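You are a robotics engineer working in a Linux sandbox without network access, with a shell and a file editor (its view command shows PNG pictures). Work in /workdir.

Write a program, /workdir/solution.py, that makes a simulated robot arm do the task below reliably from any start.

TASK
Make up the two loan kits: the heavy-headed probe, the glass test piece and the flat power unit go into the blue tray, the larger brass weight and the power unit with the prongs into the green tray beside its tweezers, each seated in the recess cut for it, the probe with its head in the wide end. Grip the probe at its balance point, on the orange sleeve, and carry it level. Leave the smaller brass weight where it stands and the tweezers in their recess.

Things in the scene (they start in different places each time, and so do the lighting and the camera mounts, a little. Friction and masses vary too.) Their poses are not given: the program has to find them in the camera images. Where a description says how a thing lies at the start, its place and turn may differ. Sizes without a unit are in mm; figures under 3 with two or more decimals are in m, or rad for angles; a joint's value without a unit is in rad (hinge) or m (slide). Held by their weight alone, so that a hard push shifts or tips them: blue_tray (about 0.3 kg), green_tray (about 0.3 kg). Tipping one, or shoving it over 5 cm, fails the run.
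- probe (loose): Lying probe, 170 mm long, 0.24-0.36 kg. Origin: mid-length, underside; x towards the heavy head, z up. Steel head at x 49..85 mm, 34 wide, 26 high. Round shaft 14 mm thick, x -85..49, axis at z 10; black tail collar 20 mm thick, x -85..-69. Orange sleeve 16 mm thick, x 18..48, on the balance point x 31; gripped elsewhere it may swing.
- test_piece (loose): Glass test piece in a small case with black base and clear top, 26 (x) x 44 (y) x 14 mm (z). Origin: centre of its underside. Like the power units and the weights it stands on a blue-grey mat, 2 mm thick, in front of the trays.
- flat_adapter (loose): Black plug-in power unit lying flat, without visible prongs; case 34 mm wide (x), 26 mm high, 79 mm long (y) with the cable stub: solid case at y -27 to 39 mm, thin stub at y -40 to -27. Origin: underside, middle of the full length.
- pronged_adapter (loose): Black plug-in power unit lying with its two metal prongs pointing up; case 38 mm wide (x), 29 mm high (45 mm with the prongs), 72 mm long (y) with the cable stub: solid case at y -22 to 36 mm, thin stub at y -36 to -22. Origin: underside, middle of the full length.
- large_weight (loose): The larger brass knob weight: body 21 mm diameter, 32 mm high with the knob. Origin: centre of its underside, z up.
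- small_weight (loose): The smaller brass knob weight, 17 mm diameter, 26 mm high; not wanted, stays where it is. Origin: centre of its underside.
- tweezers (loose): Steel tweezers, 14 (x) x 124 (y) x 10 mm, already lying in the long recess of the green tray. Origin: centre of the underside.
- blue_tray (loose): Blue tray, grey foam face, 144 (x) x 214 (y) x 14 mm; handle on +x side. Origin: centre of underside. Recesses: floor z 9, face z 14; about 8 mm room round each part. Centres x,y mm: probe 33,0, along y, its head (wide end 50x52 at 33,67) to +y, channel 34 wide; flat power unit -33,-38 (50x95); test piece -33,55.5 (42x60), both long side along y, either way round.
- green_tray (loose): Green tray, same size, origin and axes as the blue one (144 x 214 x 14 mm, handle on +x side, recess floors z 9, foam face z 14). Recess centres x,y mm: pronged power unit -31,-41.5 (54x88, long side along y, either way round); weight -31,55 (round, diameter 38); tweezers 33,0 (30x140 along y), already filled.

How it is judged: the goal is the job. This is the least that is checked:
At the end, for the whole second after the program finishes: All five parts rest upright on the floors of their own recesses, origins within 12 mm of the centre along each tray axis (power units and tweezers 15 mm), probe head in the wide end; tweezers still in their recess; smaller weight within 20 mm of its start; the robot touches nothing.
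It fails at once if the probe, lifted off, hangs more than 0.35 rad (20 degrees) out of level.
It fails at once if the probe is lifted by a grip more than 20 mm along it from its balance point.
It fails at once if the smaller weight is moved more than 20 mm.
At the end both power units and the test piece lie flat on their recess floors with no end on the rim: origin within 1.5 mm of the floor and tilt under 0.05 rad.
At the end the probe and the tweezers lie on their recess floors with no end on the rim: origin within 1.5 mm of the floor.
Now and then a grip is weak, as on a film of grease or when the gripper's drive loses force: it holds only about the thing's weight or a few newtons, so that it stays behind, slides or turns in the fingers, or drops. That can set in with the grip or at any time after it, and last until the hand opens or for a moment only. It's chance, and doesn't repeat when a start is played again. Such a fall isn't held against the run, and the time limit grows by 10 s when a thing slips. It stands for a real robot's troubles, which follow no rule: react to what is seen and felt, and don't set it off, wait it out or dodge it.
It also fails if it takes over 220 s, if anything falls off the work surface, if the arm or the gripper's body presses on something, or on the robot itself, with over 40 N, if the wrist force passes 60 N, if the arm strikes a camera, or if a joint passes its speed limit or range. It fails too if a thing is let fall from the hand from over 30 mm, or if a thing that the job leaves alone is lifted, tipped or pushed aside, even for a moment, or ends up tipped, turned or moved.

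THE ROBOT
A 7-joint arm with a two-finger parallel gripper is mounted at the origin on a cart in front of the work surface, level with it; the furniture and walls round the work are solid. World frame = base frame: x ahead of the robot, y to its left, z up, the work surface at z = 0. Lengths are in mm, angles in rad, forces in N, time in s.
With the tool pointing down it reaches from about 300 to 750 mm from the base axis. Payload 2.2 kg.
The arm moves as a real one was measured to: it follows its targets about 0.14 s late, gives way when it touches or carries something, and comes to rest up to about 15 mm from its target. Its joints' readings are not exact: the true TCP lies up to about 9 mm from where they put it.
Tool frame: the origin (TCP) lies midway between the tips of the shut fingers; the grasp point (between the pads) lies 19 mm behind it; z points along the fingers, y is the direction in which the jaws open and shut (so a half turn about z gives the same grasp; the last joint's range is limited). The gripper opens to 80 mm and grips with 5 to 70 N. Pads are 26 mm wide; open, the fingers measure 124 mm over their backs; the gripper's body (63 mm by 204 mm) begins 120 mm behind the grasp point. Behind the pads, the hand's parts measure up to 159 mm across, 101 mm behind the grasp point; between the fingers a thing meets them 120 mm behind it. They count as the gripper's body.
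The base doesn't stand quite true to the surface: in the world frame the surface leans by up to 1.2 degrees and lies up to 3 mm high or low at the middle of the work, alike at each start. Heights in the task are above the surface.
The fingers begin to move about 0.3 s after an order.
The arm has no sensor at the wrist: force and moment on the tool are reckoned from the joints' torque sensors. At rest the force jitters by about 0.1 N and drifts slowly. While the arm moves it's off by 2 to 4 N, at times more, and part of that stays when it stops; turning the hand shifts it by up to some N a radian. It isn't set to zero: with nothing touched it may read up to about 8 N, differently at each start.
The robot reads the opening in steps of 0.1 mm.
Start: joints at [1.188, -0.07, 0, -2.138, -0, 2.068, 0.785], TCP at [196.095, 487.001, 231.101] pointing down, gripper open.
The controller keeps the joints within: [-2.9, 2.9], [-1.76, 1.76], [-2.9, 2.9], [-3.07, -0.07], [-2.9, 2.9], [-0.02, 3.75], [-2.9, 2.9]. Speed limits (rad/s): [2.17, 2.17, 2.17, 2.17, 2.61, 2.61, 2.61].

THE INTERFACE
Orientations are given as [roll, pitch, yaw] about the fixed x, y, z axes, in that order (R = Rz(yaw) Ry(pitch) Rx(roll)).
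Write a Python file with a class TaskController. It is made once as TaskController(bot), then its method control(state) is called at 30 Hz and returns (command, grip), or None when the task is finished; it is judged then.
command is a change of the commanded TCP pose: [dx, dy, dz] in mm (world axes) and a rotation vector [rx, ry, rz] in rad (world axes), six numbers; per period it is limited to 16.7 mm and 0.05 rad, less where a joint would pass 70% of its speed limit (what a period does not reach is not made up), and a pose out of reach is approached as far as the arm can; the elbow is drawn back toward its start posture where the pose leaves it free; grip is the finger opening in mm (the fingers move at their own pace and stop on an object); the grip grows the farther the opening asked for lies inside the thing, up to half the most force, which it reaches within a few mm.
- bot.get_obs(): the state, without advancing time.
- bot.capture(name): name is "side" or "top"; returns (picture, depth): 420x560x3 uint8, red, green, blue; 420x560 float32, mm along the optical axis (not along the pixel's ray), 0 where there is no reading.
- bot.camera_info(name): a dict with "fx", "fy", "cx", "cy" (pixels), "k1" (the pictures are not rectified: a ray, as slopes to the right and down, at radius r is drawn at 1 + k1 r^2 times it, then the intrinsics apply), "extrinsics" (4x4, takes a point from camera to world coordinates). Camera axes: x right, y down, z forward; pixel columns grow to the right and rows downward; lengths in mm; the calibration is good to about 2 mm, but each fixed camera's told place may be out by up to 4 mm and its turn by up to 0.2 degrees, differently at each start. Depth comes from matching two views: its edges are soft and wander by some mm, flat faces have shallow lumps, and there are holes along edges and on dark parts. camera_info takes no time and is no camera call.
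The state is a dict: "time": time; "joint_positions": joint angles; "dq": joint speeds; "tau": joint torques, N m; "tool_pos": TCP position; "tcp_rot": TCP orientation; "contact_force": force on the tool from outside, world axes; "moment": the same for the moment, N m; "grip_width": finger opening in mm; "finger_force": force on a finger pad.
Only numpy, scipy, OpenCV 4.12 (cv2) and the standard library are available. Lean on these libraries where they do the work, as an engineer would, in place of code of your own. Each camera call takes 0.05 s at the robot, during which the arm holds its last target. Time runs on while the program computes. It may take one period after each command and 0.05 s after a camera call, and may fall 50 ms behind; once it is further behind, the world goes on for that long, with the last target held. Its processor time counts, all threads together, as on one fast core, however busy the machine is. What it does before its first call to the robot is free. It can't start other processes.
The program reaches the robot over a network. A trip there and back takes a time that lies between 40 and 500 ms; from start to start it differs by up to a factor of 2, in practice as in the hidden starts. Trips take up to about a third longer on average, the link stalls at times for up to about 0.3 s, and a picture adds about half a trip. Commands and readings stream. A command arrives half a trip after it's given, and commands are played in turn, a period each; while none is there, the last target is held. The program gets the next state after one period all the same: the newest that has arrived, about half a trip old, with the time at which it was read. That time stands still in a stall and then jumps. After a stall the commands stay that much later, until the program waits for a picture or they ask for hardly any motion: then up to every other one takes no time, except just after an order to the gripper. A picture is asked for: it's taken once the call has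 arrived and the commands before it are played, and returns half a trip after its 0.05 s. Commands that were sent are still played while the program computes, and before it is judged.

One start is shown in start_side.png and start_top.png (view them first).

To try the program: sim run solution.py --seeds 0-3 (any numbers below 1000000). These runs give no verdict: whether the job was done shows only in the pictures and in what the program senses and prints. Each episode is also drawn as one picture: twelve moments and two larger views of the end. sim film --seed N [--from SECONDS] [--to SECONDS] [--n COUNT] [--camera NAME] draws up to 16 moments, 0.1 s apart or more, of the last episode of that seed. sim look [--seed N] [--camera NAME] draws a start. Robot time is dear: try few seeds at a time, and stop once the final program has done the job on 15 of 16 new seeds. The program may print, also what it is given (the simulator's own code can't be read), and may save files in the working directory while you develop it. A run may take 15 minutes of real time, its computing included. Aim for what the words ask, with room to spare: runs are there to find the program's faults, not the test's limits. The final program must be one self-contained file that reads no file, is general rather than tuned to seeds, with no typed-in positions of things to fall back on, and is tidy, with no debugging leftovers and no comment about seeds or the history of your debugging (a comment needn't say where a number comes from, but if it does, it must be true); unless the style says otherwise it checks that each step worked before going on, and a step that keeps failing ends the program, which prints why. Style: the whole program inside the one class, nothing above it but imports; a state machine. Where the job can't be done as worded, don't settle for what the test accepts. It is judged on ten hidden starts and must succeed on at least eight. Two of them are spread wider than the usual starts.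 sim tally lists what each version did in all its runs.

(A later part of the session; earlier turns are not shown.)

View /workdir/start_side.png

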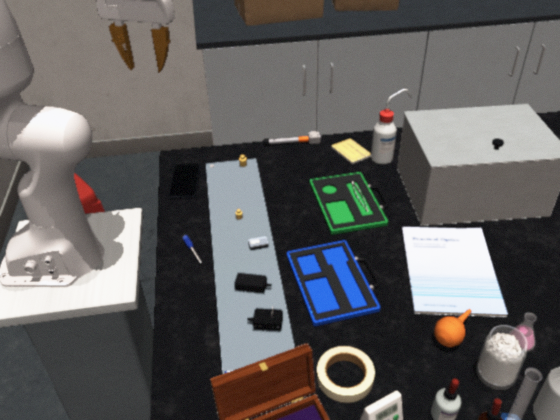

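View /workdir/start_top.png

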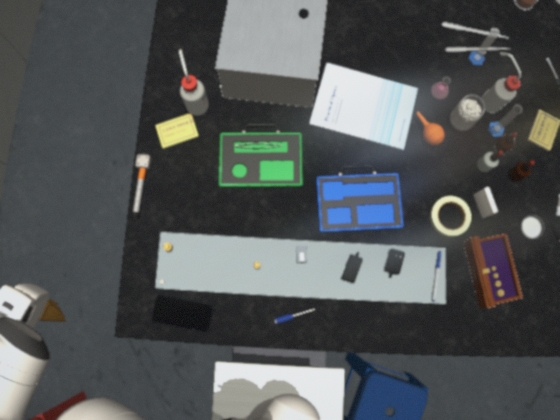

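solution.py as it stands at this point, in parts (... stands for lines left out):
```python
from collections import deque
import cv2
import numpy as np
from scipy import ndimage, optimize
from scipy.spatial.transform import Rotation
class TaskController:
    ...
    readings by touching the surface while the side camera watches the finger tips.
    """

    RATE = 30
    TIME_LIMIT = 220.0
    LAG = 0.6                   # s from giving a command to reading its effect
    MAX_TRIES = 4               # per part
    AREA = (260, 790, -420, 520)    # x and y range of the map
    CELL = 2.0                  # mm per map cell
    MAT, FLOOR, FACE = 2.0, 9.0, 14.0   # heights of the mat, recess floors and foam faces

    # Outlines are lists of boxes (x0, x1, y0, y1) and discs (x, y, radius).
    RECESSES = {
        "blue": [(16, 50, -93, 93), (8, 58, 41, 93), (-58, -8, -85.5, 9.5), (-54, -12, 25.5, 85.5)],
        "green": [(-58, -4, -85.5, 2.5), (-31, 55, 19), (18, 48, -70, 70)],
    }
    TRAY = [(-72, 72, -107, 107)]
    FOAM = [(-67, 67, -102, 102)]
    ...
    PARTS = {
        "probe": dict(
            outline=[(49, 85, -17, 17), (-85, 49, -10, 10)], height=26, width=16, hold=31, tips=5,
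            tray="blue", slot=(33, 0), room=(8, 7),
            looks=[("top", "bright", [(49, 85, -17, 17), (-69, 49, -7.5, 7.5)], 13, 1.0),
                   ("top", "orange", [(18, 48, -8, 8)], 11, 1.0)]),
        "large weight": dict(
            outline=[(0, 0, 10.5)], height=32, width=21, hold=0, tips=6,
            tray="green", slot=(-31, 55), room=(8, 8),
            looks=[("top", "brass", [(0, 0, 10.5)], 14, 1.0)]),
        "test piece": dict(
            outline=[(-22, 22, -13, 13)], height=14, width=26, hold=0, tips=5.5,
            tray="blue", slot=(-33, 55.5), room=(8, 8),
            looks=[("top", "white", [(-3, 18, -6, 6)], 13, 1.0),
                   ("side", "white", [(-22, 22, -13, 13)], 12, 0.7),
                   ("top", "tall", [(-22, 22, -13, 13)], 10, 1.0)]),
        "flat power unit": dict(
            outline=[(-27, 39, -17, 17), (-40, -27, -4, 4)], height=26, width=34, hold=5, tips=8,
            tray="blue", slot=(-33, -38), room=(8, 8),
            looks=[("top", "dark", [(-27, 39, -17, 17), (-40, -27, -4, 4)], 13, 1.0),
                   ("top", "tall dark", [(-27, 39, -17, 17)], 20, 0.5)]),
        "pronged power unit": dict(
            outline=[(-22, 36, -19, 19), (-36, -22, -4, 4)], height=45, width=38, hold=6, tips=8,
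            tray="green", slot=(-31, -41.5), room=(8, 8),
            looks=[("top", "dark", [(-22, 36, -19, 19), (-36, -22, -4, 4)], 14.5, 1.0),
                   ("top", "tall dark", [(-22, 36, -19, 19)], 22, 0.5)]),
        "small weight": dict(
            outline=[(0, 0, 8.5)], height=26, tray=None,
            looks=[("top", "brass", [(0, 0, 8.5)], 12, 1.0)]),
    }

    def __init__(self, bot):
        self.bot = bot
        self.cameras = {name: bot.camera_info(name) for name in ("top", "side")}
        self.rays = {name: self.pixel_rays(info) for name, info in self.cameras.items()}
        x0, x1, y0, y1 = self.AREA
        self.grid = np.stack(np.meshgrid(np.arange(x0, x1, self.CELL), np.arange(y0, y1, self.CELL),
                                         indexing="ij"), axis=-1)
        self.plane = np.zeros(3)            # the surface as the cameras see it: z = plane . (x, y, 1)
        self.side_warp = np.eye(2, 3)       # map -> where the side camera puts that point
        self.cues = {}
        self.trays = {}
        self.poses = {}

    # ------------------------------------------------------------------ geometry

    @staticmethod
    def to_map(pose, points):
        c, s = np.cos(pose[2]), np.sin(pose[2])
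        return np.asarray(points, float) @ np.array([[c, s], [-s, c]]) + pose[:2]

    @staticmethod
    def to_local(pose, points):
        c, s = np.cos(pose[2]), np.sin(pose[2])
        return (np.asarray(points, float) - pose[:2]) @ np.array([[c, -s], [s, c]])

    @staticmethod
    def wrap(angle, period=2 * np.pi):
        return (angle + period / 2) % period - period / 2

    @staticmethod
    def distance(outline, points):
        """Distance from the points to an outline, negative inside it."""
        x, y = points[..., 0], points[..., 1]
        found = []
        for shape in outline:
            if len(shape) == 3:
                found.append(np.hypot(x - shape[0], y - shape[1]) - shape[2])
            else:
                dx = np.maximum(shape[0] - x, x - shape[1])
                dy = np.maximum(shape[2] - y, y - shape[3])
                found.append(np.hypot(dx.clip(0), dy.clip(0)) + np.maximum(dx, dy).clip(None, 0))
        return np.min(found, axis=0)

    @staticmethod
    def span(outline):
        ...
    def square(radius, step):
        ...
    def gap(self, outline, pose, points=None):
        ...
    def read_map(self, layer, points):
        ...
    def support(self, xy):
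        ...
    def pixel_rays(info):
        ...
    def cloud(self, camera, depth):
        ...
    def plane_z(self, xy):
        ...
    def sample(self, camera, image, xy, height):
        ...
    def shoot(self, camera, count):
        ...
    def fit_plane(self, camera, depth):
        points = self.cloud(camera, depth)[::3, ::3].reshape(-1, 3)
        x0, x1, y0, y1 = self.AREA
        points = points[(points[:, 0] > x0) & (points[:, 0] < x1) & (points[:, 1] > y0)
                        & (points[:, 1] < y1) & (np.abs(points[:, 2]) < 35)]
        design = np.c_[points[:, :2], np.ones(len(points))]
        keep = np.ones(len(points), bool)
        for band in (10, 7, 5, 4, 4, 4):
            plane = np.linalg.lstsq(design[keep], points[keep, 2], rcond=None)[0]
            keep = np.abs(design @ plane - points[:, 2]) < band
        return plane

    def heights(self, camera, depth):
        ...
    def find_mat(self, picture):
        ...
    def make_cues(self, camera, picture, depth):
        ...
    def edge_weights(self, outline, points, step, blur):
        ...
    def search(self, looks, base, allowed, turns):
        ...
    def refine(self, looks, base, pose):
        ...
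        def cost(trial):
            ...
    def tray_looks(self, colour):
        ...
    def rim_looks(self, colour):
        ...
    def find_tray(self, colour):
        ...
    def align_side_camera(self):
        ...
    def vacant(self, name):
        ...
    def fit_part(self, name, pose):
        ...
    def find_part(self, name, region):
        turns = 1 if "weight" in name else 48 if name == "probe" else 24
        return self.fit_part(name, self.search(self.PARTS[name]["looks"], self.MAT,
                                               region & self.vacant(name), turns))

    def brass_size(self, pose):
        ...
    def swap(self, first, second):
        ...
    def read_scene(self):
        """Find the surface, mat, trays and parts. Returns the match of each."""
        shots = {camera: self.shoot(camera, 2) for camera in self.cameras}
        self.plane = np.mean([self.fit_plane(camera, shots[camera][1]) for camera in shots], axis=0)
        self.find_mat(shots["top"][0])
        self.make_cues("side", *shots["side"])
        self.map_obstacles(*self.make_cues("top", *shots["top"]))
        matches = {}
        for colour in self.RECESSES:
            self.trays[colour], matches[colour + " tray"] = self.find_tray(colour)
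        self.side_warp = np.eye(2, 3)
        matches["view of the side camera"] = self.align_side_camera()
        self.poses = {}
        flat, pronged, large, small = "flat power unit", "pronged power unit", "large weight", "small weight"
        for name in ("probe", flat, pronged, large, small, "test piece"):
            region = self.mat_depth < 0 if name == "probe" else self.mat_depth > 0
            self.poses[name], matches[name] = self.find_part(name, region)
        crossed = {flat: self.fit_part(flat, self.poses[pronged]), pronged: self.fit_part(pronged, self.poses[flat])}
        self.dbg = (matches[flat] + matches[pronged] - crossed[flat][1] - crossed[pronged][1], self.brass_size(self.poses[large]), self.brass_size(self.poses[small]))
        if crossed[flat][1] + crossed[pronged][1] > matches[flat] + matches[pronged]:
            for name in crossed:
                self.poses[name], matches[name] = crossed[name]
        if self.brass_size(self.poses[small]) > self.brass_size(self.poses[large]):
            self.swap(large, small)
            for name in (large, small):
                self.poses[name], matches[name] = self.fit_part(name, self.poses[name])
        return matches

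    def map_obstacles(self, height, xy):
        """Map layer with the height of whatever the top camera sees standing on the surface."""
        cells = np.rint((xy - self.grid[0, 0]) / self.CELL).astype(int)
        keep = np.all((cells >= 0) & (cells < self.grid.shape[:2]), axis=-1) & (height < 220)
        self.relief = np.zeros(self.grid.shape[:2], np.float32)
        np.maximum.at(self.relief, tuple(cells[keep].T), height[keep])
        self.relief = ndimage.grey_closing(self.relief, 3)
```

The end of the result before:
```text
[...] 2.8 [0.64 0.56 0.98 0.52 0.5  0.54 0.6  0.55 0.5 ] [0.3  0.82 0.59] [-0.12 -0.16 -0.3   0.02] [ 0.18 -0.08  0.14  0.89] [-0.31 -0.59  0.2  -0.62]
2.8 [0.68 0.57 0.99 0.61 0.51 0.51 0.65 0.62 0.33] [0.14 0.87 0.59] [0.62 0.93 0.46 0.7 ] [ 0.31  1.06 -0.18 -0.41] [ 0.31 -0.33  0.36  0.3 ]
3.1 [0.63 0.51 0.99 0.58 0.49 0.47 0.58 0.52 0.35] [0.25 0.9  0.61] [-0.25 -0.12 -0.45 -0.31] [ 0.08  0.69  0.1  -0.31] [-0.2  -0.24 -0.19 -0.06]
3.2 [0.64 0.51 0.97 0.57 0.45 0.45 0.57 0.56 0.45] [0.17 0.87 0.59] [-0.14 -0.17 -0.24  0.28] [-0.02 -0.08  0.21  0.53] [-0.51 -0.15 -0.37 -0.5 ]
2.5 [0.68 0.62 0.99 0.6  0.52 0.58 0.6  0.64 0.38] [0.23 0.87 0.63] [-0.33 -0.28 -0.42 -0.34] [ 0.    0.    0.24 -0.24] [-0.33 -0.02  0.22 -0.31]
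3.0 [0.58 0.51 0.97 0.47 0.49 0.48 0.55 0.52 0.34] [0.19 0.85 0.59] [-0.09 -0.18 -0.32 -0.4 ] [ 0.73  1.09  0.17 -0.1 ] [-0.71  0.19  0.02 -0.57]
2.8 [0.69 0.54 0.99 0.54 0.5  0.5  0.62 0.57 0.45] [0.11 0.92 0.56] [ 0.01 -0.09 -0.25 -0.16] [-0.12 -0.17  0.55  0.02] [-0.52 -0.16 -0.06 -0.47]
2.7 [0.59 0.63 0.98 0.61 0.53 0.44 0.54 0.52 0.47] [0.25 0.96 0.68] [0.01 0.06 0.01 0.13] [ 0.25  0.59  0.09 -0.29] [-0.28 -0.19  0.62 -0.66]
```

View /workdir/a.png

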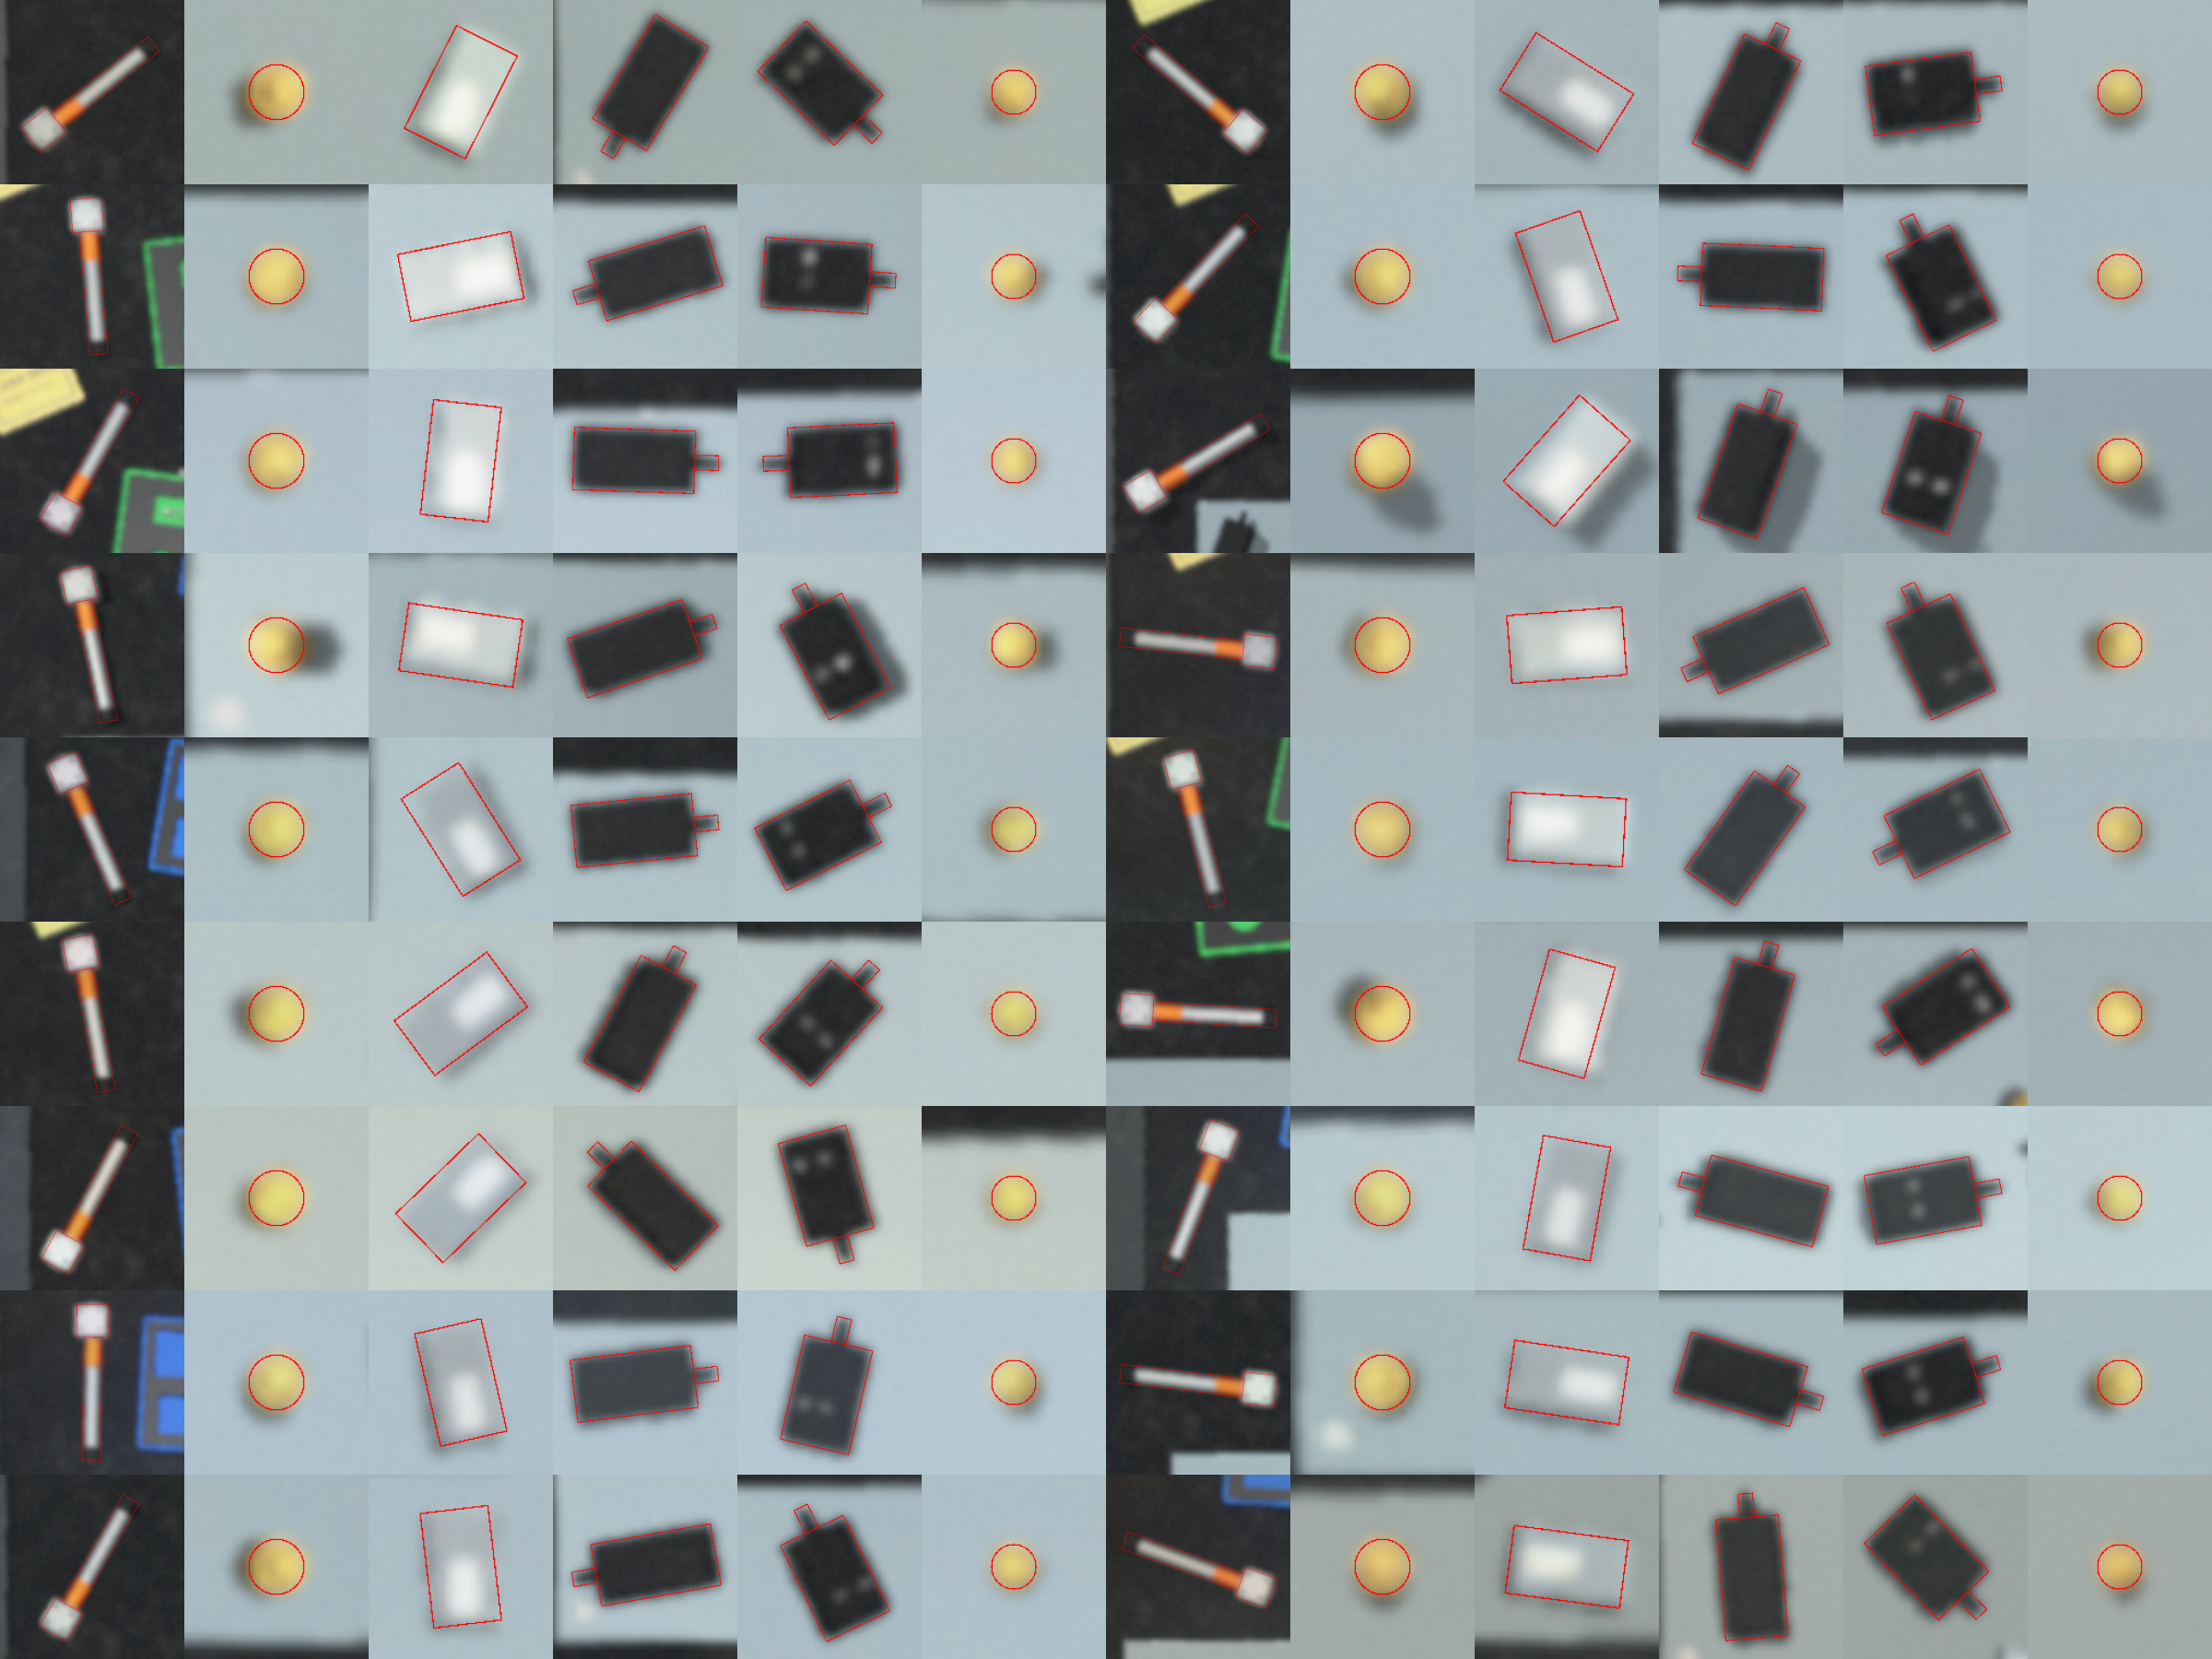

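```bash
cd /workdir; python3 - <<'E'
s=open('solution.py').read()
s=s.replace('''        self.dbg = (matches[flat] + matches[pronged] - crossed[flat][1] - crossed[pronged][1], self.brass_size(self.poses[large]), self.brass_size(self.poses[small]))\n''','')
s=s.replace('AREA = (260, 790, -420, 520)    # x and y range of the map','AREA = (250, 870, -480, 520)    # x and y range of the map\n    REACH = (280, 790)          # distances from the base within which parts are looked for')
s=s.replace('[(0, 0, 10.5)], 14, 1.0)','[(0, 0, 10.5)], 18, 1.0)').replace('[(0, 0, 8.5)], 12, 1.0)','[(0, 0, 8.5)], 15, 1.0)')
s=s.replace('''        x0, x1, y0, y1 = self.AREA
        points = points[(points[:, 0] > x0) & (points[:, 0] < x1) & (points[:, 1] > y0)
                        & (points[:, 1] < y1) & (np.abs(points[:, 2]) < 35)]
''','''        points = points[np.abs(points[:, 2]) < 35]
        points = points[self.read_map(self.reachable, points[:, :2])]
''')
s=s.replace('''        self.plane = np.zeros(3) ''','''        radius = np.linalg.norm(self.grid, axis=-1)
        self.reachable = ndimage.binary_erosion((radius > self.REACH[0]) & (radius < self.REACH[1]), iterations=12)
        self.plane = np.zeros(3) ''')
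s=s.replace('REACH = (280, 790)','REACH = (260, 810)')
s=s.replace('''        self.poses = {}

    # ------------------------------------------------------------------ geometry''','''        self.poses = {}
        self.touches = []                   # (map x, y, the arm's x, y, z of the surface there)
        self.tries = dict.fromkeys(self.PARTS, 0)
        self.obs = None
        self.fresh = True                   # whether the last state was newer than the one before
        self.opening = 80.0
        self.state = "survey"
        self.steps = self.state_survey()

    def control(self, state):
        if self.obs is None:
            self.sent_pos = np.array(state["tool_pos"], float)
            self.sent_rot = Rotation.from_euler("xyz", state["tcp_rot"])
            self.park_pos, self.yaw, self.lean = self.sent_pos.copy(), state["tcp_rot"][2], 0.0
        else:
            self.fresh = state["time"] > self.obs["time"]
        self.obs = state
        while True:
            try:
                return next(self.steps), self.opening
            except StopIteration as transition:
                if transition.value is None:
                    return None
                self.state = transition.value
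                self.steps = getattr(self, "state_" + self.state)()

    def say(self, text):
        print(f"{self.obs['time']:6.1f} s  {text}")

    def give_up(self, reason):
        self.reason = reason
        return "failed"

    # ------------------------------------------------------------------ geometry''')
s=s.replace("region & self.vacant(name), turns","region & self.reachable & self.vacant(name), turns")
s=s.replace("        self.map_obstacles(*self.make_cues(\"top\", *shots[\"top\"]))\n","        relief = self.make_cues(\"top\", *shots[\"top\"])\n        self.first_side_picture = shots[\"side\"][0]\n")
s=s.replace("        return matches\n","        self.map_clutter(*relief)\n        return matches\n")
s=s[:s.index("    def map_obstacles")]
s+='''    def map_clutter(self, height, xy):
        """Map layer with the height of everything that is neither a part nor a tray."""
        cells = np.rint((xy - self.grid[0, 0]) / self.CELL).astype(int)
        keep = np.all((cells >= 0) & (cells < self.grid.shape[:2]), axis=-1) & (height < 260)
        relief = np.zeros(self.grid.shape[:2], np.float32)
        np.maximum.at(relief, tuple(cells[keep].T), height[keep])
        relief = ndimage.median_filter(ndimage.grey_closing(relief, 3), 5)
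        relief[relief < 10] = 0
        for cue in ("white", "blue"):       # thin things on the mat show in colour only
            marked = self.sample("top", self.cues["top"][cue], self.grid, self.MAT) > 0.5
            relief[marked & (self.mat_depth > 0) & (relief == 0)] = 12
        relief[~self.vacant(None)] = 0
        for pose in self.trays.values():
            relief[self.gap(self.TRAY, pose) < 10] = 0
        self.clutter = relief

    def read_changes(self):
        """Find the trays and parts again. Returns the name of a part that can't be found, if any."""
        for camera in self.cameras:
            self.make_cues(camera, *self.shoot(camera, 1))
        for colour, pose in self.trays.items():
            pose = self.refine(self.rim_looks(colour), 0, self.rims[colour])[0]
            self.trays[colour] += pose - self.rims[colour]
            self.rims[colour] = pose
        for name in sorted(self.poses, key=lambda other: other == self.name):
            last = self.poses[name]
            pose, match = self.refine(self.PARTS[name]["looks"], self.support(last[:2]), last)
            if name == self.name or match < 0.8 * self.matches[name]:
                nearby = np.linalg.norm(self.grid - last[:2], axis=-1) < 130
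                pose, match = self.find_part(name, nearby & (self.clutter < 20))
                if match < self.LEAST_MATCH:
                    pose, match = max((pose, match), self.find_part(name, self.clutter < 20),
                                      key=lambda fit: fit[1])
                if match < self.LOST_MATCH:
                    return name
            self.poses[name], self.matches[name] = pose, match
        return None

    def find_tips(self, near, height):
        """Map position of the shut finger tips, which touch the surface with their backs to the camera."""
        bearing = near - self.cameras["side"]["extrinsics"][:2, 3]
        frame = np.r_[near, np.arctan2(bearing[1], bearing[0])]
        ground = np.array([np.median(self.sample("side", self.first_side_picture[..., c],
                                                 near + self.square(8, 2), height)) for c in range(3)])
        # This mix of the colour channels is blind to the ground, lit or shaded.
        mix = self.FINGER_COLOUR - ground * (self.FINGER_COLOUR @ ground) / (ground @ ground)
        cue = self.shoot("side", 1)[0] @ mix / (self.FINGER_COLOUR @ mix)
        step = 0.5
        points, kernel_points = self.square(50, step), self.square(26, step)
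        view = self.sample("side", cue, self.to_map(frame, points), height).clip(-0.2, 1.2)
        kernel = self.edge_weights([(-self.TIP_THICKNESS, 99, -13, 13)], kernel_points, step, 3)
        score = cv2.filter2D(view, -1, kernel * (kernel_points[..., 0] < 16))
        score[np.abs(points).max(axis=-1) > 24] = -np.inf
        best = np.unravel_index(np.argmax(score), score.shape)
        return self.to_map(frame, points[best]), score[best]

    # ------------------------------------------------------------------ map and arm

    def fit_touches(self):
        """Fit the affine correction from the map to the arm's readings, keeping its slopes small."""
        touches = np.array(self.touches)
        xy = touches[:, :2]
        self.pivot = xy.mean(axis=0)
        errors = touches[:, 2:] - np.c_[xy, self.plane_z(xy)]
        design = np.vstack([np.c_[xy - self.pivot, np.ones(len(xy))], 40 * np.eye(2, 3)])
        self.correction = np.linalg.lstsq(design, np.vstack([errors, np.zeros((2, 3))]), rcond=None)[0]

    def to_arm(self, xy, height):
        """The arm's reading when the tips are at this map point and height above the surface."""
        point = np.r_[xy, self.plane_z(xy) + height]
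        if self.touches:
            point += np.r_[xy - self.pivot, 1] @ self.correction
        return point

    def hand_on_map(self):
        """The hand's map pose and the tips' height above the surface, from the arm's readings."""
        reading = np.array(self.obs["tool_pos"])
        xy = 2 * reading[:2] - self.to_arm(reading[:2], 0)[:2]
        yaw = self.yaw + self.wrap(self.obs["tcp_rot"][2] - self.yaw)
        return np.r_[xy, yaw], reading[2] - self.to_arm(xy, 0)[2]

    # ------------------------------------------------------------------ planning

    def slot_pose(self, name):
        part = self.PARTS[name]
        tray = self.trays[part["tray"]]
        return np.r_[self.to_map(tray, part["slot"]), tray[2] + np.pi / 2]

    def body_points(self, name, margin=0.0):
        """Points that cover a part's outline, grown by the margin."""
        outline = self.PARTS[name]["outline"]
        points = self.square(self.span(outline) + margin, 1.0 if margin == 0 else 5.0)
        return points[self.distance(outline, points) <= margin]

    def room_left(self, name):
        """Smallest gap between a part and the wall of its recess; negative if it reaches past it."""
        part, pose, slot = self.PARTS[name], self.poses[name], self.slot_pose(name)
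        if np.linalg.norm(pose[:2] - slot[:2]) > 15:
            return -np.inf
        tray = self.trays[part["tray"]]
        return -self.gap(self.RECESSES[part["tray"]], tray, self.to_map(pose, self.body_points(name))).max()

    def obstacles(self, name):
        """Map layer with the height of everything but the named part."""
        layer = self.clutter.copy()
        for pose in self.trays.values():
            layer[self.gap(self.TRAY + [(72, 98, -50, 50)], pose) < 0] = self.FACE
        for other, pose in self.poses.items():
            if other != name:
                part = self.PARTS[other]
                layer[self.gap(part["outline"], pose) < 1] = self.support(pose[:2]) + part["height"]
        return layer

    def hand_clearance(self, hand, tips, lean):
        """Distance from the gripper's body to the tall clutter."""
        tall = self.clutter > 90
        points = np.c_[self.grid[tall] - hand[:2], self.clutter[tall] - tips]
        x, y, z = np.abs(self.attitude(hand[2], lean).inv().apply(points)).T
        return min(np.linalg.norm(np.c_[x - 32, y - reach, start - z].clip(0), axis=1).min(initial=99)
                   for reach, start in ((102, 139), (80, 120)))

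    def finger_clearance(self, hand, tips, opening, layer):
        """Distance from the open fingers, which thicken upwards, to what stands around them."""
        close = (layer > tips - 2) & (np.abs(self.grid - hand[:2]).max(axis=-1) < 90)
        x, y = np.abs(self.to_local(hand, self.grid[close])).T
        back = opening / 2 + (4 + 0.45 * (layer[close] - tips)).clip(4, 22)
        return np.hypot((x - 13).clip(0), (y - back).clip(0)).min(initial=99)

    @staticmethod
    def wrist_angle(xy, yaw):
        """About where the last joint stands with the tool pointing down."""
        return np.pi / 4 + np.arctan2(xy[1], xy[0]) - yaw

    def plan_grip(self, name):
        """The grip with the most room round the hand and the least turning."""
        part, pose, slot = self.PARTS[name], self.poses[name], self.slot_pose(name)
        layer = self.obstacles(name)
        tips = self.support(pose[:2]) + part["tips"]
        is_round = name == "large weight"
        if is_round:
            pose = np.r_[pose[:2], 0]
        period = 2 * np.pi if name == "probe" else np.pi
        options = []
        for turn in np.arange(-2, 3) * np.pi if not is_round else np.arange(-6, 13) * np.pi / 12:
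            hand = np.r_[self.to_map(pose, (part["hold"], 0)), pose[2] + turn]
            if abs(self.wrist_angle(hand, hand[2])) > 2.6:
                continue
            clear, opening = max(
                (min(self.finger_clearance(hand, tips, part["width"] + 2 * play, layer), play),
                 part["width"] + 2 * play) for play in (6, 8, 10, 12))
            spins = [0.0] if is_round else self.wrap(slot[2] - pose[2], period) + period * np.arange(-1, 2)
            for spin in spins:
                end = np.r_[self.to_map(np.r_[slot[:2], pose[2] + spin], (part["hold"], 0)), hand[2] + spin]
                wrist = max(abs(self.wrist_angle(p, p[2])) for p in (hand, end))
                if wrist > 2.6:
                    continue
                for lean in (0, 0.1, -0.1, 0.2, -0.2) if name == "probe" else (0,):
                    body = min(self.hand_clearance(hand, tips, lean),
                               self.hand_clearance(end, self.FLOOR + part["tips"], lean))
                    cost = (abs(spin) + 0.2 * abs(hand[2] - self.yaw) + 3 * max(wrist - 2.2, 0)
                            + 20 * abs(lean) + 0.5 * max(20 - body, 0) + max(10 - clear, 0))
                    options.append(dict(cost=cost, hand=hand, tips=tips, opening=opening, spin=spin,
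                                        lean=lean, clear=clear, body=body))
        return min(options, key=lambda option: option["cost"])

    @staticmethod
    def bezier(points, share):
        share = np.asarray(share)[..., None]
        return ((1 - share) ** 3 * points[0] + 3 * (1 - share) ** 2 * share * points[1]
                + 3 * (1 - share) * share ** 2 * points[2] + share ** 3 * points[3])

    def plan_carry(self, start, end):
        """The bend of the way that lets the part be carried lowest, and that height."""
        layer = self.obstacles(self.name)
        body = self.to_map(self.in_hand, self.body_points(self.name, 14))
        shares = np.linspace(0, 1, 60)
        options = []
        for leave in (0, 100, 200, 300, -120):
            for arrive in (0, -100, -200):
                bend = np.array([[leave, 0, 0], [arrive, 0, 0]])
                way = self.bezier(self.handles(start, end, bend), shares)
                radius = np.linalg.norm(way[:, :2], axis=1)
                if leave and not (radius.min() > 330 and radius.max() < 740):
                    continue
                top = self.read_map(layer, np.array([self.to_map(pose, body) for pose in way])).max()
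                options.append((max(top, self.FACE) + 0.03 * (abs(leave) + abs(arrive)), top, bend))
        _, top, bend = min(options, key=lambda option: option[0])
        return bend, max(top, self.FACE) + self.CARRY_GAP

    @staticmethod
    def handles(start, end, bend):
        return start, (2 * start + end) / 3 + bend[0], (start + 2 * end) / 3 + bend[1], end

    def touch_spots(self):
        """Free places to touch: towards both ends of the mat, and one recess in each tray."""
        free = ndimage.distance_transform_edt(self.obstacles(None) == 0) * self.CELL
        free = np.minimum(free, self.mat_depth + 10)
        # The side camera looks along +y, so the ground in front of and behind the tips must be free too.
        free = ndimage.minimum_filter(free, (1, 21)).clip(None, 38)
        mat = self.grid[self.mat_depth > 0]
        spots = []
        for share in (85, 25):
            wish = np.array([np.median(mat[:, 0]), np.percentile(mat[:, 1], share)])
            score = free - 0.1 * np.linalg.norm(self.grid - wish, axis=-1)
            spots.append((self.grid[np.unravel_index(np.argmax(score), score.shape)], self.MAT))
        recesses = [self.slot_pose(name)[:2] for name in ("flat power unit", "pronged power unit")]
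        return spots + [(xy, self.FLOOR) for xy in sorted(recesses, key=lambda xy: xy[1])]

    # ------------------------------------------------------------------ motion

    @staticmethod
    def attitude(yaw, lean):
        return Rotation.from_euler("xyz", [np.pi + lean, 0, yaw])

    def send(self, position, rotation):
        """The command that takes the commanded pose to this one."""
        command = np.r_[position - self.sent_pos, (rotation * self.sent_rot.inv()).as_rotvec()]
        self.sent_pos, self.sent_rot = np.array(position, float), rotation
        return command

    def wait(self, seconds):
        until = self.obs["time"] + seconds
        while self.obs["time"] < until:
            yield np.zeros(6)

    def glide(self, goal, yaw=None, lean=None, speed=450, bend=np.zeros((2, 3)), stop=None):
        """Move the commanded pose smoothly to the goal. Returns False if stop() cut it short."""
        yaw = self.yaw if yaw is None else yaw
        lean = self.lean if lean is None else lean
        start, start_yaw, start_lean = self.sent_pos, self.yaw, self.lean
        trim = (self.sent_rot * self.attitude(start_yaw, start_lean).inv()).as_rotvec()
        handles = self.handles(start, np.array(goal, float), bend)
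        way = self.bezier(handles, np.linspace(0, 1, 41))
        stride = np.linalg.norm(np.diff(way, axis=0), axis=1).max() * 40
        turning = max(abs(yaw - start_yaw), abs(self.wrist_angle(goal, yaw) - self.wrist_angle(start, start_yaw)))
        seconds = max(np.pi / 2 * max(stride / speed, turning / 1.35), 0.06 * np.sqrt(stride), 0.2)
        for share in (1 - np.cos(np.linspace(0, np.pi, int(seconds * self.RATE) + 2)[1:])) / 2:
            if stop is not None and stop():
                return False
            self.yaw = start_yaw + share * (yaw - start_yaw)
            self.lean = start_lean + share * (lean - start_lean)
            yield self.send(self.bezier(handles, share),
                            Rotation.from_rotvec((1 - share) * trim) * self.attitude(self.yaw, self.lean))
        return True

    def rise(self, height, **options):
        """Go straight up until the tips are this high above the surface."""
        z = self.to_arm(self.sent_pos[:2], height)[2]
        return (yield from self.glide(np.r_[self.sent_pos[:2], max(z, self.sent_pos[2])], **options))

    def pose_error(self, goal):
        """From the reading to the goal: mm for the place, hundredths of a rad for the turn."""
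        turn = self.attitude(self.yaw, self.lean) * Rotation.from_euler("xyz", self.obs["tcp_rot"]).inv()
        return np.r_[goal - self.obs["tool_pos"], 100 * turn.as_rotvec()]

    def descend(self, goal, gate, tolerance, speed, press=0.0, stop=None):
        """Go down to the goal, steering out the arm's friction and sag as read from its joints.

        The hand waits at the height `gate` above the goal until it is over it within the
        tolerance. With `press`, the command ends that far past the goal, to make sure of contact.
        Returns whether the hand arrived.
        """
        limits = np.array([tolerance, tolerance, 0.8, 2.0, 2.0, 0.7 * tolerance])
        pending = deque([np.zeros(6)], maxlen=int(self.LAG * self.RATE))
        began = self.obs["time"]
        level, opened, ended = self.sent_pos[2], False, None
        bottom = goal[2] - self.DRAG - press
        while self.obs["time"] < began + 14:
            if stop is not None and stop():
                return False
            if not self.fresh:
                yield np.zeros(6)
                continue
            now, error = self.obs["time"], self.pose_error(goal)
            off = np.abs(error) / limits
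            off_course = np.delete(off, 2).max()
            opened |= now > began + self.LAG and off_course < (1 if now < began + 6 else 2)
            drop = np.clip(level - (bottom if opened else goal[2] + gate), 0, speed / self.RATE)
            level -= drop
            if ended is None and opened and level <= bottom + 1e-6:
                ended = now
            resting = ended is not None and now > ended + self.LAG
            if resting and (press or max(off[2], off_course / 1.5) < 1 or now > ended + 4):
                return press > 0 or off.max() < 3
            # Corrections still on their way are not asked for again; small ones are enlarged to break the friction.
            wish = np.where(off > 0.7, np.sign(error) * np.maximum(np.abs(error), 1.2 * limits), 0.5 * error)
            step = 0.2 * (wish - np.sum(pending, axis=0))
            step = np.where(step * error > 0, step, 0).clip(-1, 1) * (now > began + self.LAG)
            step[2] *= resting
            if press and ended is not None:
                step[:] = 0
            pending.append(step)
            yield self.send(self.sent_pos + step[:3] - (0, 0, drop),
                            Rotation.from_rotvec(step[3:] / 100) * self.sent_rot)
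        return False

    def touch_down(self, lowest):
        """Go down slowly until the tips press on something. Returns whether they did."""
        forces = []
        while self.sent_pos[2] > lowest:
            forces.append(self.obs["contact_force"][2])
            if len(forces) > 20 and min(forces[-2:]) > np.median(forces[10:]) + 4.5:
                return True
            yield self.send(self.sent_pos - (0, 0, 16 / self.RATE * self.fresh), self.sent_rot)
        return False

    def move_fingers(self, opening):
        """Order an opening and wait until the fingers have come to rest."""
        self.opening = opening
        yield from self.wait(self.LAG + 0.3)
        for _ in range(20):
            width = self.obs["grip_width"]
            yield from self.wait(0.13)
            if abs(self.obs["grip_width"] - width) < 0.25:
                return

    def park(self):
        """Take the arm out of the cameras' way."""
        yield from self.rise(self.TRAVEL)
        yield from self.glide(self.park_pos, np.clip(self.yaw, 0.0, 2.5), 0.0)

    def lost(self):
        """Whether the fingers have closed in on nothing."""
        return self.obs["grip_width"] < self.held_width - 4

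    # ------------------------------------------------------------------ states

    def state_survey(self):
        for _ in range(3):
            try:
                self.matches = self.read_scene()
                unsure = [name for name, match in self.matches.items() if match < self.LOST_MATCH]
            except cv2.error:
                unsure = ["view of the side camera"]
            if not unsure:
                self.rims = {colour: self.refine(self.rim_looks(colour), 0, pose)[0]
                             for colour, pose in self.trays.items()}
                return "calibrate"
            yield from self.wait(0.3)
        return self.give_up("could not make out the " + ", ".join(unsure))

    def state_calibrate(self):
        self.opening = 0.0
        camera = self.cameras["side"]["extrinsics"][:2, 3]
        for xy, height in self.touch_spots():
            yaw = np.arctan2(*(xy - camera)[::-1]) - np.pi / 2
            yield from self.glide(self.to_arm(xy, self.TRAVEL), yaw)
            yield from self.glide(self.to_arm(xy, height + (20 if self.touches else 28)))
            if (yield from self.touch_down(self.to_arm(xy, height - 35)[2])):
                seen, match = self.find_tips(xy, height)
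                if match > self.LEAST_MATCH:
                    self.touches.append(np.r_[seen, self.obs["tool_pos"] - np.array([0, 0, height])])
                    self.fit_touches()
            yield from self.rise(self.TRAVEL)
        if len(self.touches) < 3:
            return self.give_up("could not tie the cameras to the arm by touch")
        return "choose"

    def state_choose(self):
        yield from ()
        todo = [name for name, part in self.PARTS.items() if part["tray"] and self.room_left(name) < 1.5]
        if not todo:
            self.say("all five parts are seated")
            return None
        plans = {}
        for name in todo:
            plans[name] = self.plan_grip(name)
            if plans[name]["clear"] >= 6:
                break
        self.name = max(plans, key=lambda name: plans[name]["clear"])
        self.plan = plans[self.name]
        if self.tries[self.name] == self.MAX_TRIES:
            return self.give_up(f"the {self.name} is not seated after {self.MAX_TRIES} tries")
        if self.plan["clear"] < 2:
            return self.give_up(f"no room for the fingers round the {self.name}")
        self.tries[self.name] += 1
        return "approach"

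    def state_approach(self):
        plan, part = self.plan, self.PARTS[self.name]
        self.opening = plan["opening"]
        xy, yaw = plan["hand"][:2], plan["hand"][2]
        gate = part["height"] - part["tips"] + 5
        yield from self.glide(self.to_arm(xy, self.TRAVEL), yaw, plan["lean"])
        free = self.obs["contact_force"][2]
        if (yield from self.descend(self.to_arm(xy, plan["tips"]), gate, 2.0, 35,
                                    stop=lambda: self.obs["contact_force"][2] > free + 10)):
            return "grip"
        self.say(f"could not get the fingers round the {self.name}")
        return "inspect"

    def state_grip(self):
        part, pose = self.PARTS[self.name], self.poses[self.name]
        yield from self.move_fingers(part["width"] - 10)
        self.held_width = self.obs["grip_width"]
        hand, height = self.hand_on_map()
        # The jaws centre and straighten the part; along the pads it stays where it was.
        self.in_hand = np.array([self.to_local(hand, pose[:2])[0], 0, pose[2] - self.plan["hand"][2]])
        self.tips = height - (self.plan["tips"] - part["tips"])
        if abs(self.held_width - part["width"]) > 2.5:
            self.say(f"the grip on the {self.name} is {self.held_width:.1f} mm wide, not {part['width']}")
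            return "release"
        return "lift"

    def state_lift(self):
        yaw = self.plan["hand"][2] + self.plan["spin"]
        self.goal = np.r_[self.to_map(np.r_[self.slot_pose(self.name)[:2], yaw], -self.in_hand[:2]), yaw]
        self.bend, height = self.plan_carry(self.plan["hand"], self.goal)
        self.carry_height = height + self.tips
        held = yield from self.rise(self.carry_height + self.DRAG, speed=90, stop=self.lost)
        yield from self.wait(0.3)
        return "carry" if held and not self.lost() else "slipped"

    def state_carry(self):
        held = yield from self.glide(self.to_arm(self.goal[:2], self.carry_height + self.DRAG), self.goal[2],
                                     speed=280, bend=self.bend, stop=self.lost)
        return "seat" if held else "slipped"

    def state_seat(self):
        free = self.obs["contact_force"][2]
        arrived = yield from self.descend(
            self.to_arm(self.goal[:2], self.FLOOR + self.tips), 9, 1.3, 22, press=4.0,
            stop=lambda: self.lost() or self.obs["contact_force"][2] > free + 18)
        if self.lost():
            return "slipped"
        self.proud = self.hand_on_map()[1] - self.tips - self.FLOOR
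        if not arrived or self.proud > 2.5:
            self.say(f"the {self.name} stopped {self.proud:.1f} mm above the floor of its recess")
        return "release"

    def state_slipped(self):
        self.say(f"the {self.name} slipped from the fingers")
        yield from self.wait(self.LAG)
        return "release"

    def state_release(self):
        hand = self.hand_on_map()[0]
        self.poses[self.name] = np.r_[self.to_map(hand, self.in_hand[:2]), hand[2] + self.in_hand[2]]
        self.opening = min(self.held_width + 14, 80)
        yield from self.glide(np.r_[self.sent_pos[:2], max(self.sent_pos[2], self.obs["tool_pos"][2] - 1)])
        yield from self.move_fingers(self.opening)
        return "inspect"

    def state_inspect(self):
        yield from self.park()
        missing = self.read_changes()
        if missing:
            return self.give_up(f"the {missing} is nowhere to be seen")
        return "choose"

    def state_failed(self):
        self.say("stopped: " + self.reason)
        yield from ()
'''
s=s.replace('''    # Outlines are lists''','''    TRAVEL = 70.0               # height of the tips when the hand travels empty
    CARRY_GAP = 13.0            # between a carried part and what it passes over
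    DRAG = 3.0                  # how far friction keeps the arm behind its command
    TIP_THICKNESS = 2.5
    FINGER_COLOUR = np.array([120.0, 75.0, 20.0])
    LEAST_MATCH, LOST_MATCH = 0.25, 0.15

    # Outlines are lists''')
open('solution.py','w').write(s)
E
cat > dbg.txt <<'E'


import pickle, time, os
np.set_printoptions(precision=2,suppress=True,linewidth=200)
Base=TaskController
class TaskController(Base):
    def __init__(s,bot):
        super().__init__(bot); s.log=[]; s.shots=[]; s.last=None; s.tag='%d'%(time.time()*1000%1e8); s.ev=[]
    def shoot(s,c,n):
        r=super().shoot(c,n); s.shots.append((s.obs['time'],s.state,c,r[0].astype(np.uint8),r[1].astype(np.float32))); return r
    def control(s,st):
        try: r=super().control(st)
        except Exception:
            import traceback; print(traceback.format_exc()); r=None
        s.log.append((dict(st),s.sent_pos.copy(),s.state,s.opening,getattr(s,'name',None),s.yaw))
        if r is None:
            print('tag',s.tag,'tries',list(s.tries.values()))
            pickle.dump(dict(log=s.log,shots=s.shots,info=s.cameras,touches=s.touches,ev=s.ev,plane=s.plane,warp=s.side_warp),open('/workdir/data/r%s.pkl'%s.tag,'wb'))
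        return r
    def find_tips(s,xy,h):
        r=super().find_tips(xy,h); p=s.obs['tool_pos']
        s.say(f"touch {xy} d={np.r_[p[:2]-r[0],p[2]-h-s.plane_z(xy)]} pred err {p-s.to_arm(r[0],h)} m={r[1]:.2f}"); return r
    def descend(s,goal,*a,**k):
        t=s.obs['time']; r=yield from super().descend(goal,*a,**k)
        s.dtxt=f"{s.obs['time']-t:.1f}s {r} err={s.pose_error(goal).round(1)}"; return r
    def state_grip(s):
        r=yield from super().state_grip(); p=s.plan
        s.say(f"GRIP {s.name} {p['hand']} spin {p['spin']:.1f} lean {p['lean']} clr {p['clear']:.0f}/{p['body']:.0f} {s.dtxt} w={s.held_width:.1f} f={s.obs['finger_force']:.0f} tips={s.tips:.1f}"); return r
    def state_seat(s):
        r=yield from super().state_seat(); s.say(f"  seat h={s.carry_height-s.tips:.0f} {s.dtxt}"); return r
    def read_changes(s):
        old={c:p.copy() for c,p in s.trays.items()}; op={c:p.copy() for c,p in s.poses.items()}
        r=super().read_changes(); n=s.name; sl=s.slot_pose(n); p=s.poses[n]
        s.ev.append((s.obs['time'],n,{c:p.copy() for c,p in s.trays.items()},{c:p.copy() for c,p in s.poses.items()},dict(s.matches)))
        mv={k:round(float(np.linalg.norm(s.poses[k][:2]-op[k][:2])),1) for k in op if k!=n and np.linalg.norm(s.poses[k][:2]-op[k][:2])>1.5}
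        mv.update({c:(s.trays[c]-old[c]).round(1) for c in old if np.linalg.norm((s.trays[c]-old[c])[:2])>1})
        s.say(f"  RES {n} d={(p[:2]-sl[:2]).round(1)} yaw={s.wrap(p[2]-sl[2],np.pi):.3f} room={s.room_left(n):.1f} m={s.matches[n]:.2f} {mv}"); return r
E
cat > go.sh <<'E'
cat solution.py dbg.txt $2 > dev.py; sim run dev.py --seeds $1
E
bash go.sh 0-1
```

```text
seed 0: ran (78.94 s, 3.37 s of it while the program computed)
  peaks (forces smoothed over 0.04 s; joint_speed as a share of its limit): {'wrist_N': 11.03, 'joint_speed': 0.43}
  printed:
       7.8 s  touch [394. 194.] d=[ 1.   -5.09  0.28] pred err [ 1.   -5.09  0.31] m=0.25
      12.9 s  touch [ 438. -228.] d=[-1.38 -5.67  0.72] pred err [-1.38 -5.67  0.88] m=0.30
      16.8 s  touch [ 555.22 -266.52] d=[-2.51 -6.69  2.17] pred err [-1.13 -1.02  1.33] m=0.34
      21.2 s  touch [562.19  15.45] d=[-0.65 -6.1   1.58] pred err [ 1.06 -0.13  0.3 ] m=0.27
      30.1 s  the grip on the probe is 12.9 mm wide, not 16
      30.1 s  GRIP probe [641.   233.26   0.09] spin 1.4 lean 0 clr 12/99 6.2s True err=[-2.4 -0.3  1.1  0.   0.2  0.2] w=12.9 f=35 tips=5.0
      34.4 s    RES probe d=[-15.2 466.6] yaw=-1.376 room=-inf m=0.56 {}
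      44.2 s  the grip on the probe is 12.9 mm wide, not 16
      44.2 s  GRIP probe [641.   233.26   0.09] spin 1.4 lean 0 clr 12/99 6.4s True err=[-1.7 -0.7  1.6 -0.4  0.2 -0.6] w=12.9 f=35 tips=3.4
      48.6 s    RES probe d=[-15.3 466.2] yaw=-1.370 room=-inf m=0.56 {}
      58.5 s  the grip on the probe is 12.9 mm wide, not 16
      58.5 s  GRIP probe [640.92 233.04   0.09] spin 1.4 lean 0 clr 12/99 6.5s True err=[-1.6 -1.2  1.9 -0.4  0.2 -0.8] w=12.9 f=35 tips=4.1
      62.9 s    RES probe d=[-15.2 466.1] yaw=-1.363 room=-inf m=0.56 {}
      72.6 s  the grip on the probe is 12.9 mm wide, not 16
      72.6 s  GRIP probe [640.99 233.19   0.1 ] spin 1.4 lean 0 clr 12/99 6.4s True err=[-1.9 -0.4  1.6 -0.4  0.3 -0.6] w=12.9 f=35 tips=3.4
      77.1 s    RES probe d=[-15.1 465.5] yaw=-1.357 room=-inf m=0.56 {}
      77.1 s  stopped: the probe is not seated after 4 tries
    tag 18818236 tries [4, 0, 0, 0, 0, 0]
seed 1: ran (75.82 s, 3.79 s of it while the program computed)
  peaks (forces smoothed over 0.04 s; joint_speed as a share of its limit): {'wrist_N': 11.11, 'joint_speed': 0.51}
  printed:
       7.5 s  touch [344. 218.] d=[ 7.13 -9.31  0.98] pred err [ 7.13 -9.31  1.02] m=0.24
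      12.4 s  touch [ 390. -212.] d=[  3.96 -11.62   1.61] pred err [  3.96 -11.62   1.77] m=0.32
      16.5 s  touch [ 561.34 -203.78] d=[  3.03 -11.67   3.1 ] pred err [-0.94 -0.05  1.32] m=0.33
      21.0 s  touch [579.02  68.67] d=[  5.81 -10.9    2.59] pred err [ 2.79  0.78 -0.56] m=0.28
      30.0 s  the grip on the probe is 12.8 mm wide, not 16
      30.0 s  GRIP probe [554.5  350.2   -0.91] spin -0.5 lean 0 clr 12/99 6.1s True err=[-1.4 -1.2  1.7 -0.   0.2  0.1] w=12.8 f=35 tips=3.4
      33.9 s    RES probe d=[-46.1 482.1] yaw=0.474 room=-inf m=0.60 {}
      43.3 s  the grip on the probe is 12.8 mm wide, not 16
      43.3 s  GRIP probe [554.99 351.98  -0.91] spin -0.5 lean 0 clr 12/99 6.4s True err=[-2.5 -1.   0.8 -0.4  0.3  0.1] w=12.8 f=35 tips=5.0
      47.2 s    RES probe d=[-44.6 483.2] yaw=0.464 room=-inf m=0.60 {}
      56.7 s  the grip on the probe is 12.8 mm wide, not 16
      56.7 s  GRIP probe [556.73 353.26  -0.92] spin -0.5 lean 0 clr 12/99 6.5s True err=[-2.4 -0.9  0.8 -0.4  0.3  0.1] w=12.8 f=35 tips=5.0
      60.6 s    RES probe d=[-43.1 484.2] yaw=0.455 room=-inf m=0.60 {}
      70.1 s  the grip on the probe is 12.8 mm wide, not 16
      70.1 s  GRIP probe [558.44 354.45  -0.93] spin -0.5 lean 0 clr 12/99 6.5s True err=[-2.5 -0.9  0.8 -0.4  0.3  0.1] w=12.8 f=35 tips=5.0
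      74.1 s    RES probe d=[-41.6 485.4] yaw=0.450 room=-inf m=0.60 {}
      74.1 s  stopped: the probe is not seated after 4 tries
    tag 18818261 tries [4, 0, 0, 0, 0, 0]
seed 0 drawn, picture: /workdir/pics/film_22_0.png
seed 1 drawn, picture: /workdir/pics/film_22_1.png
2 run
```

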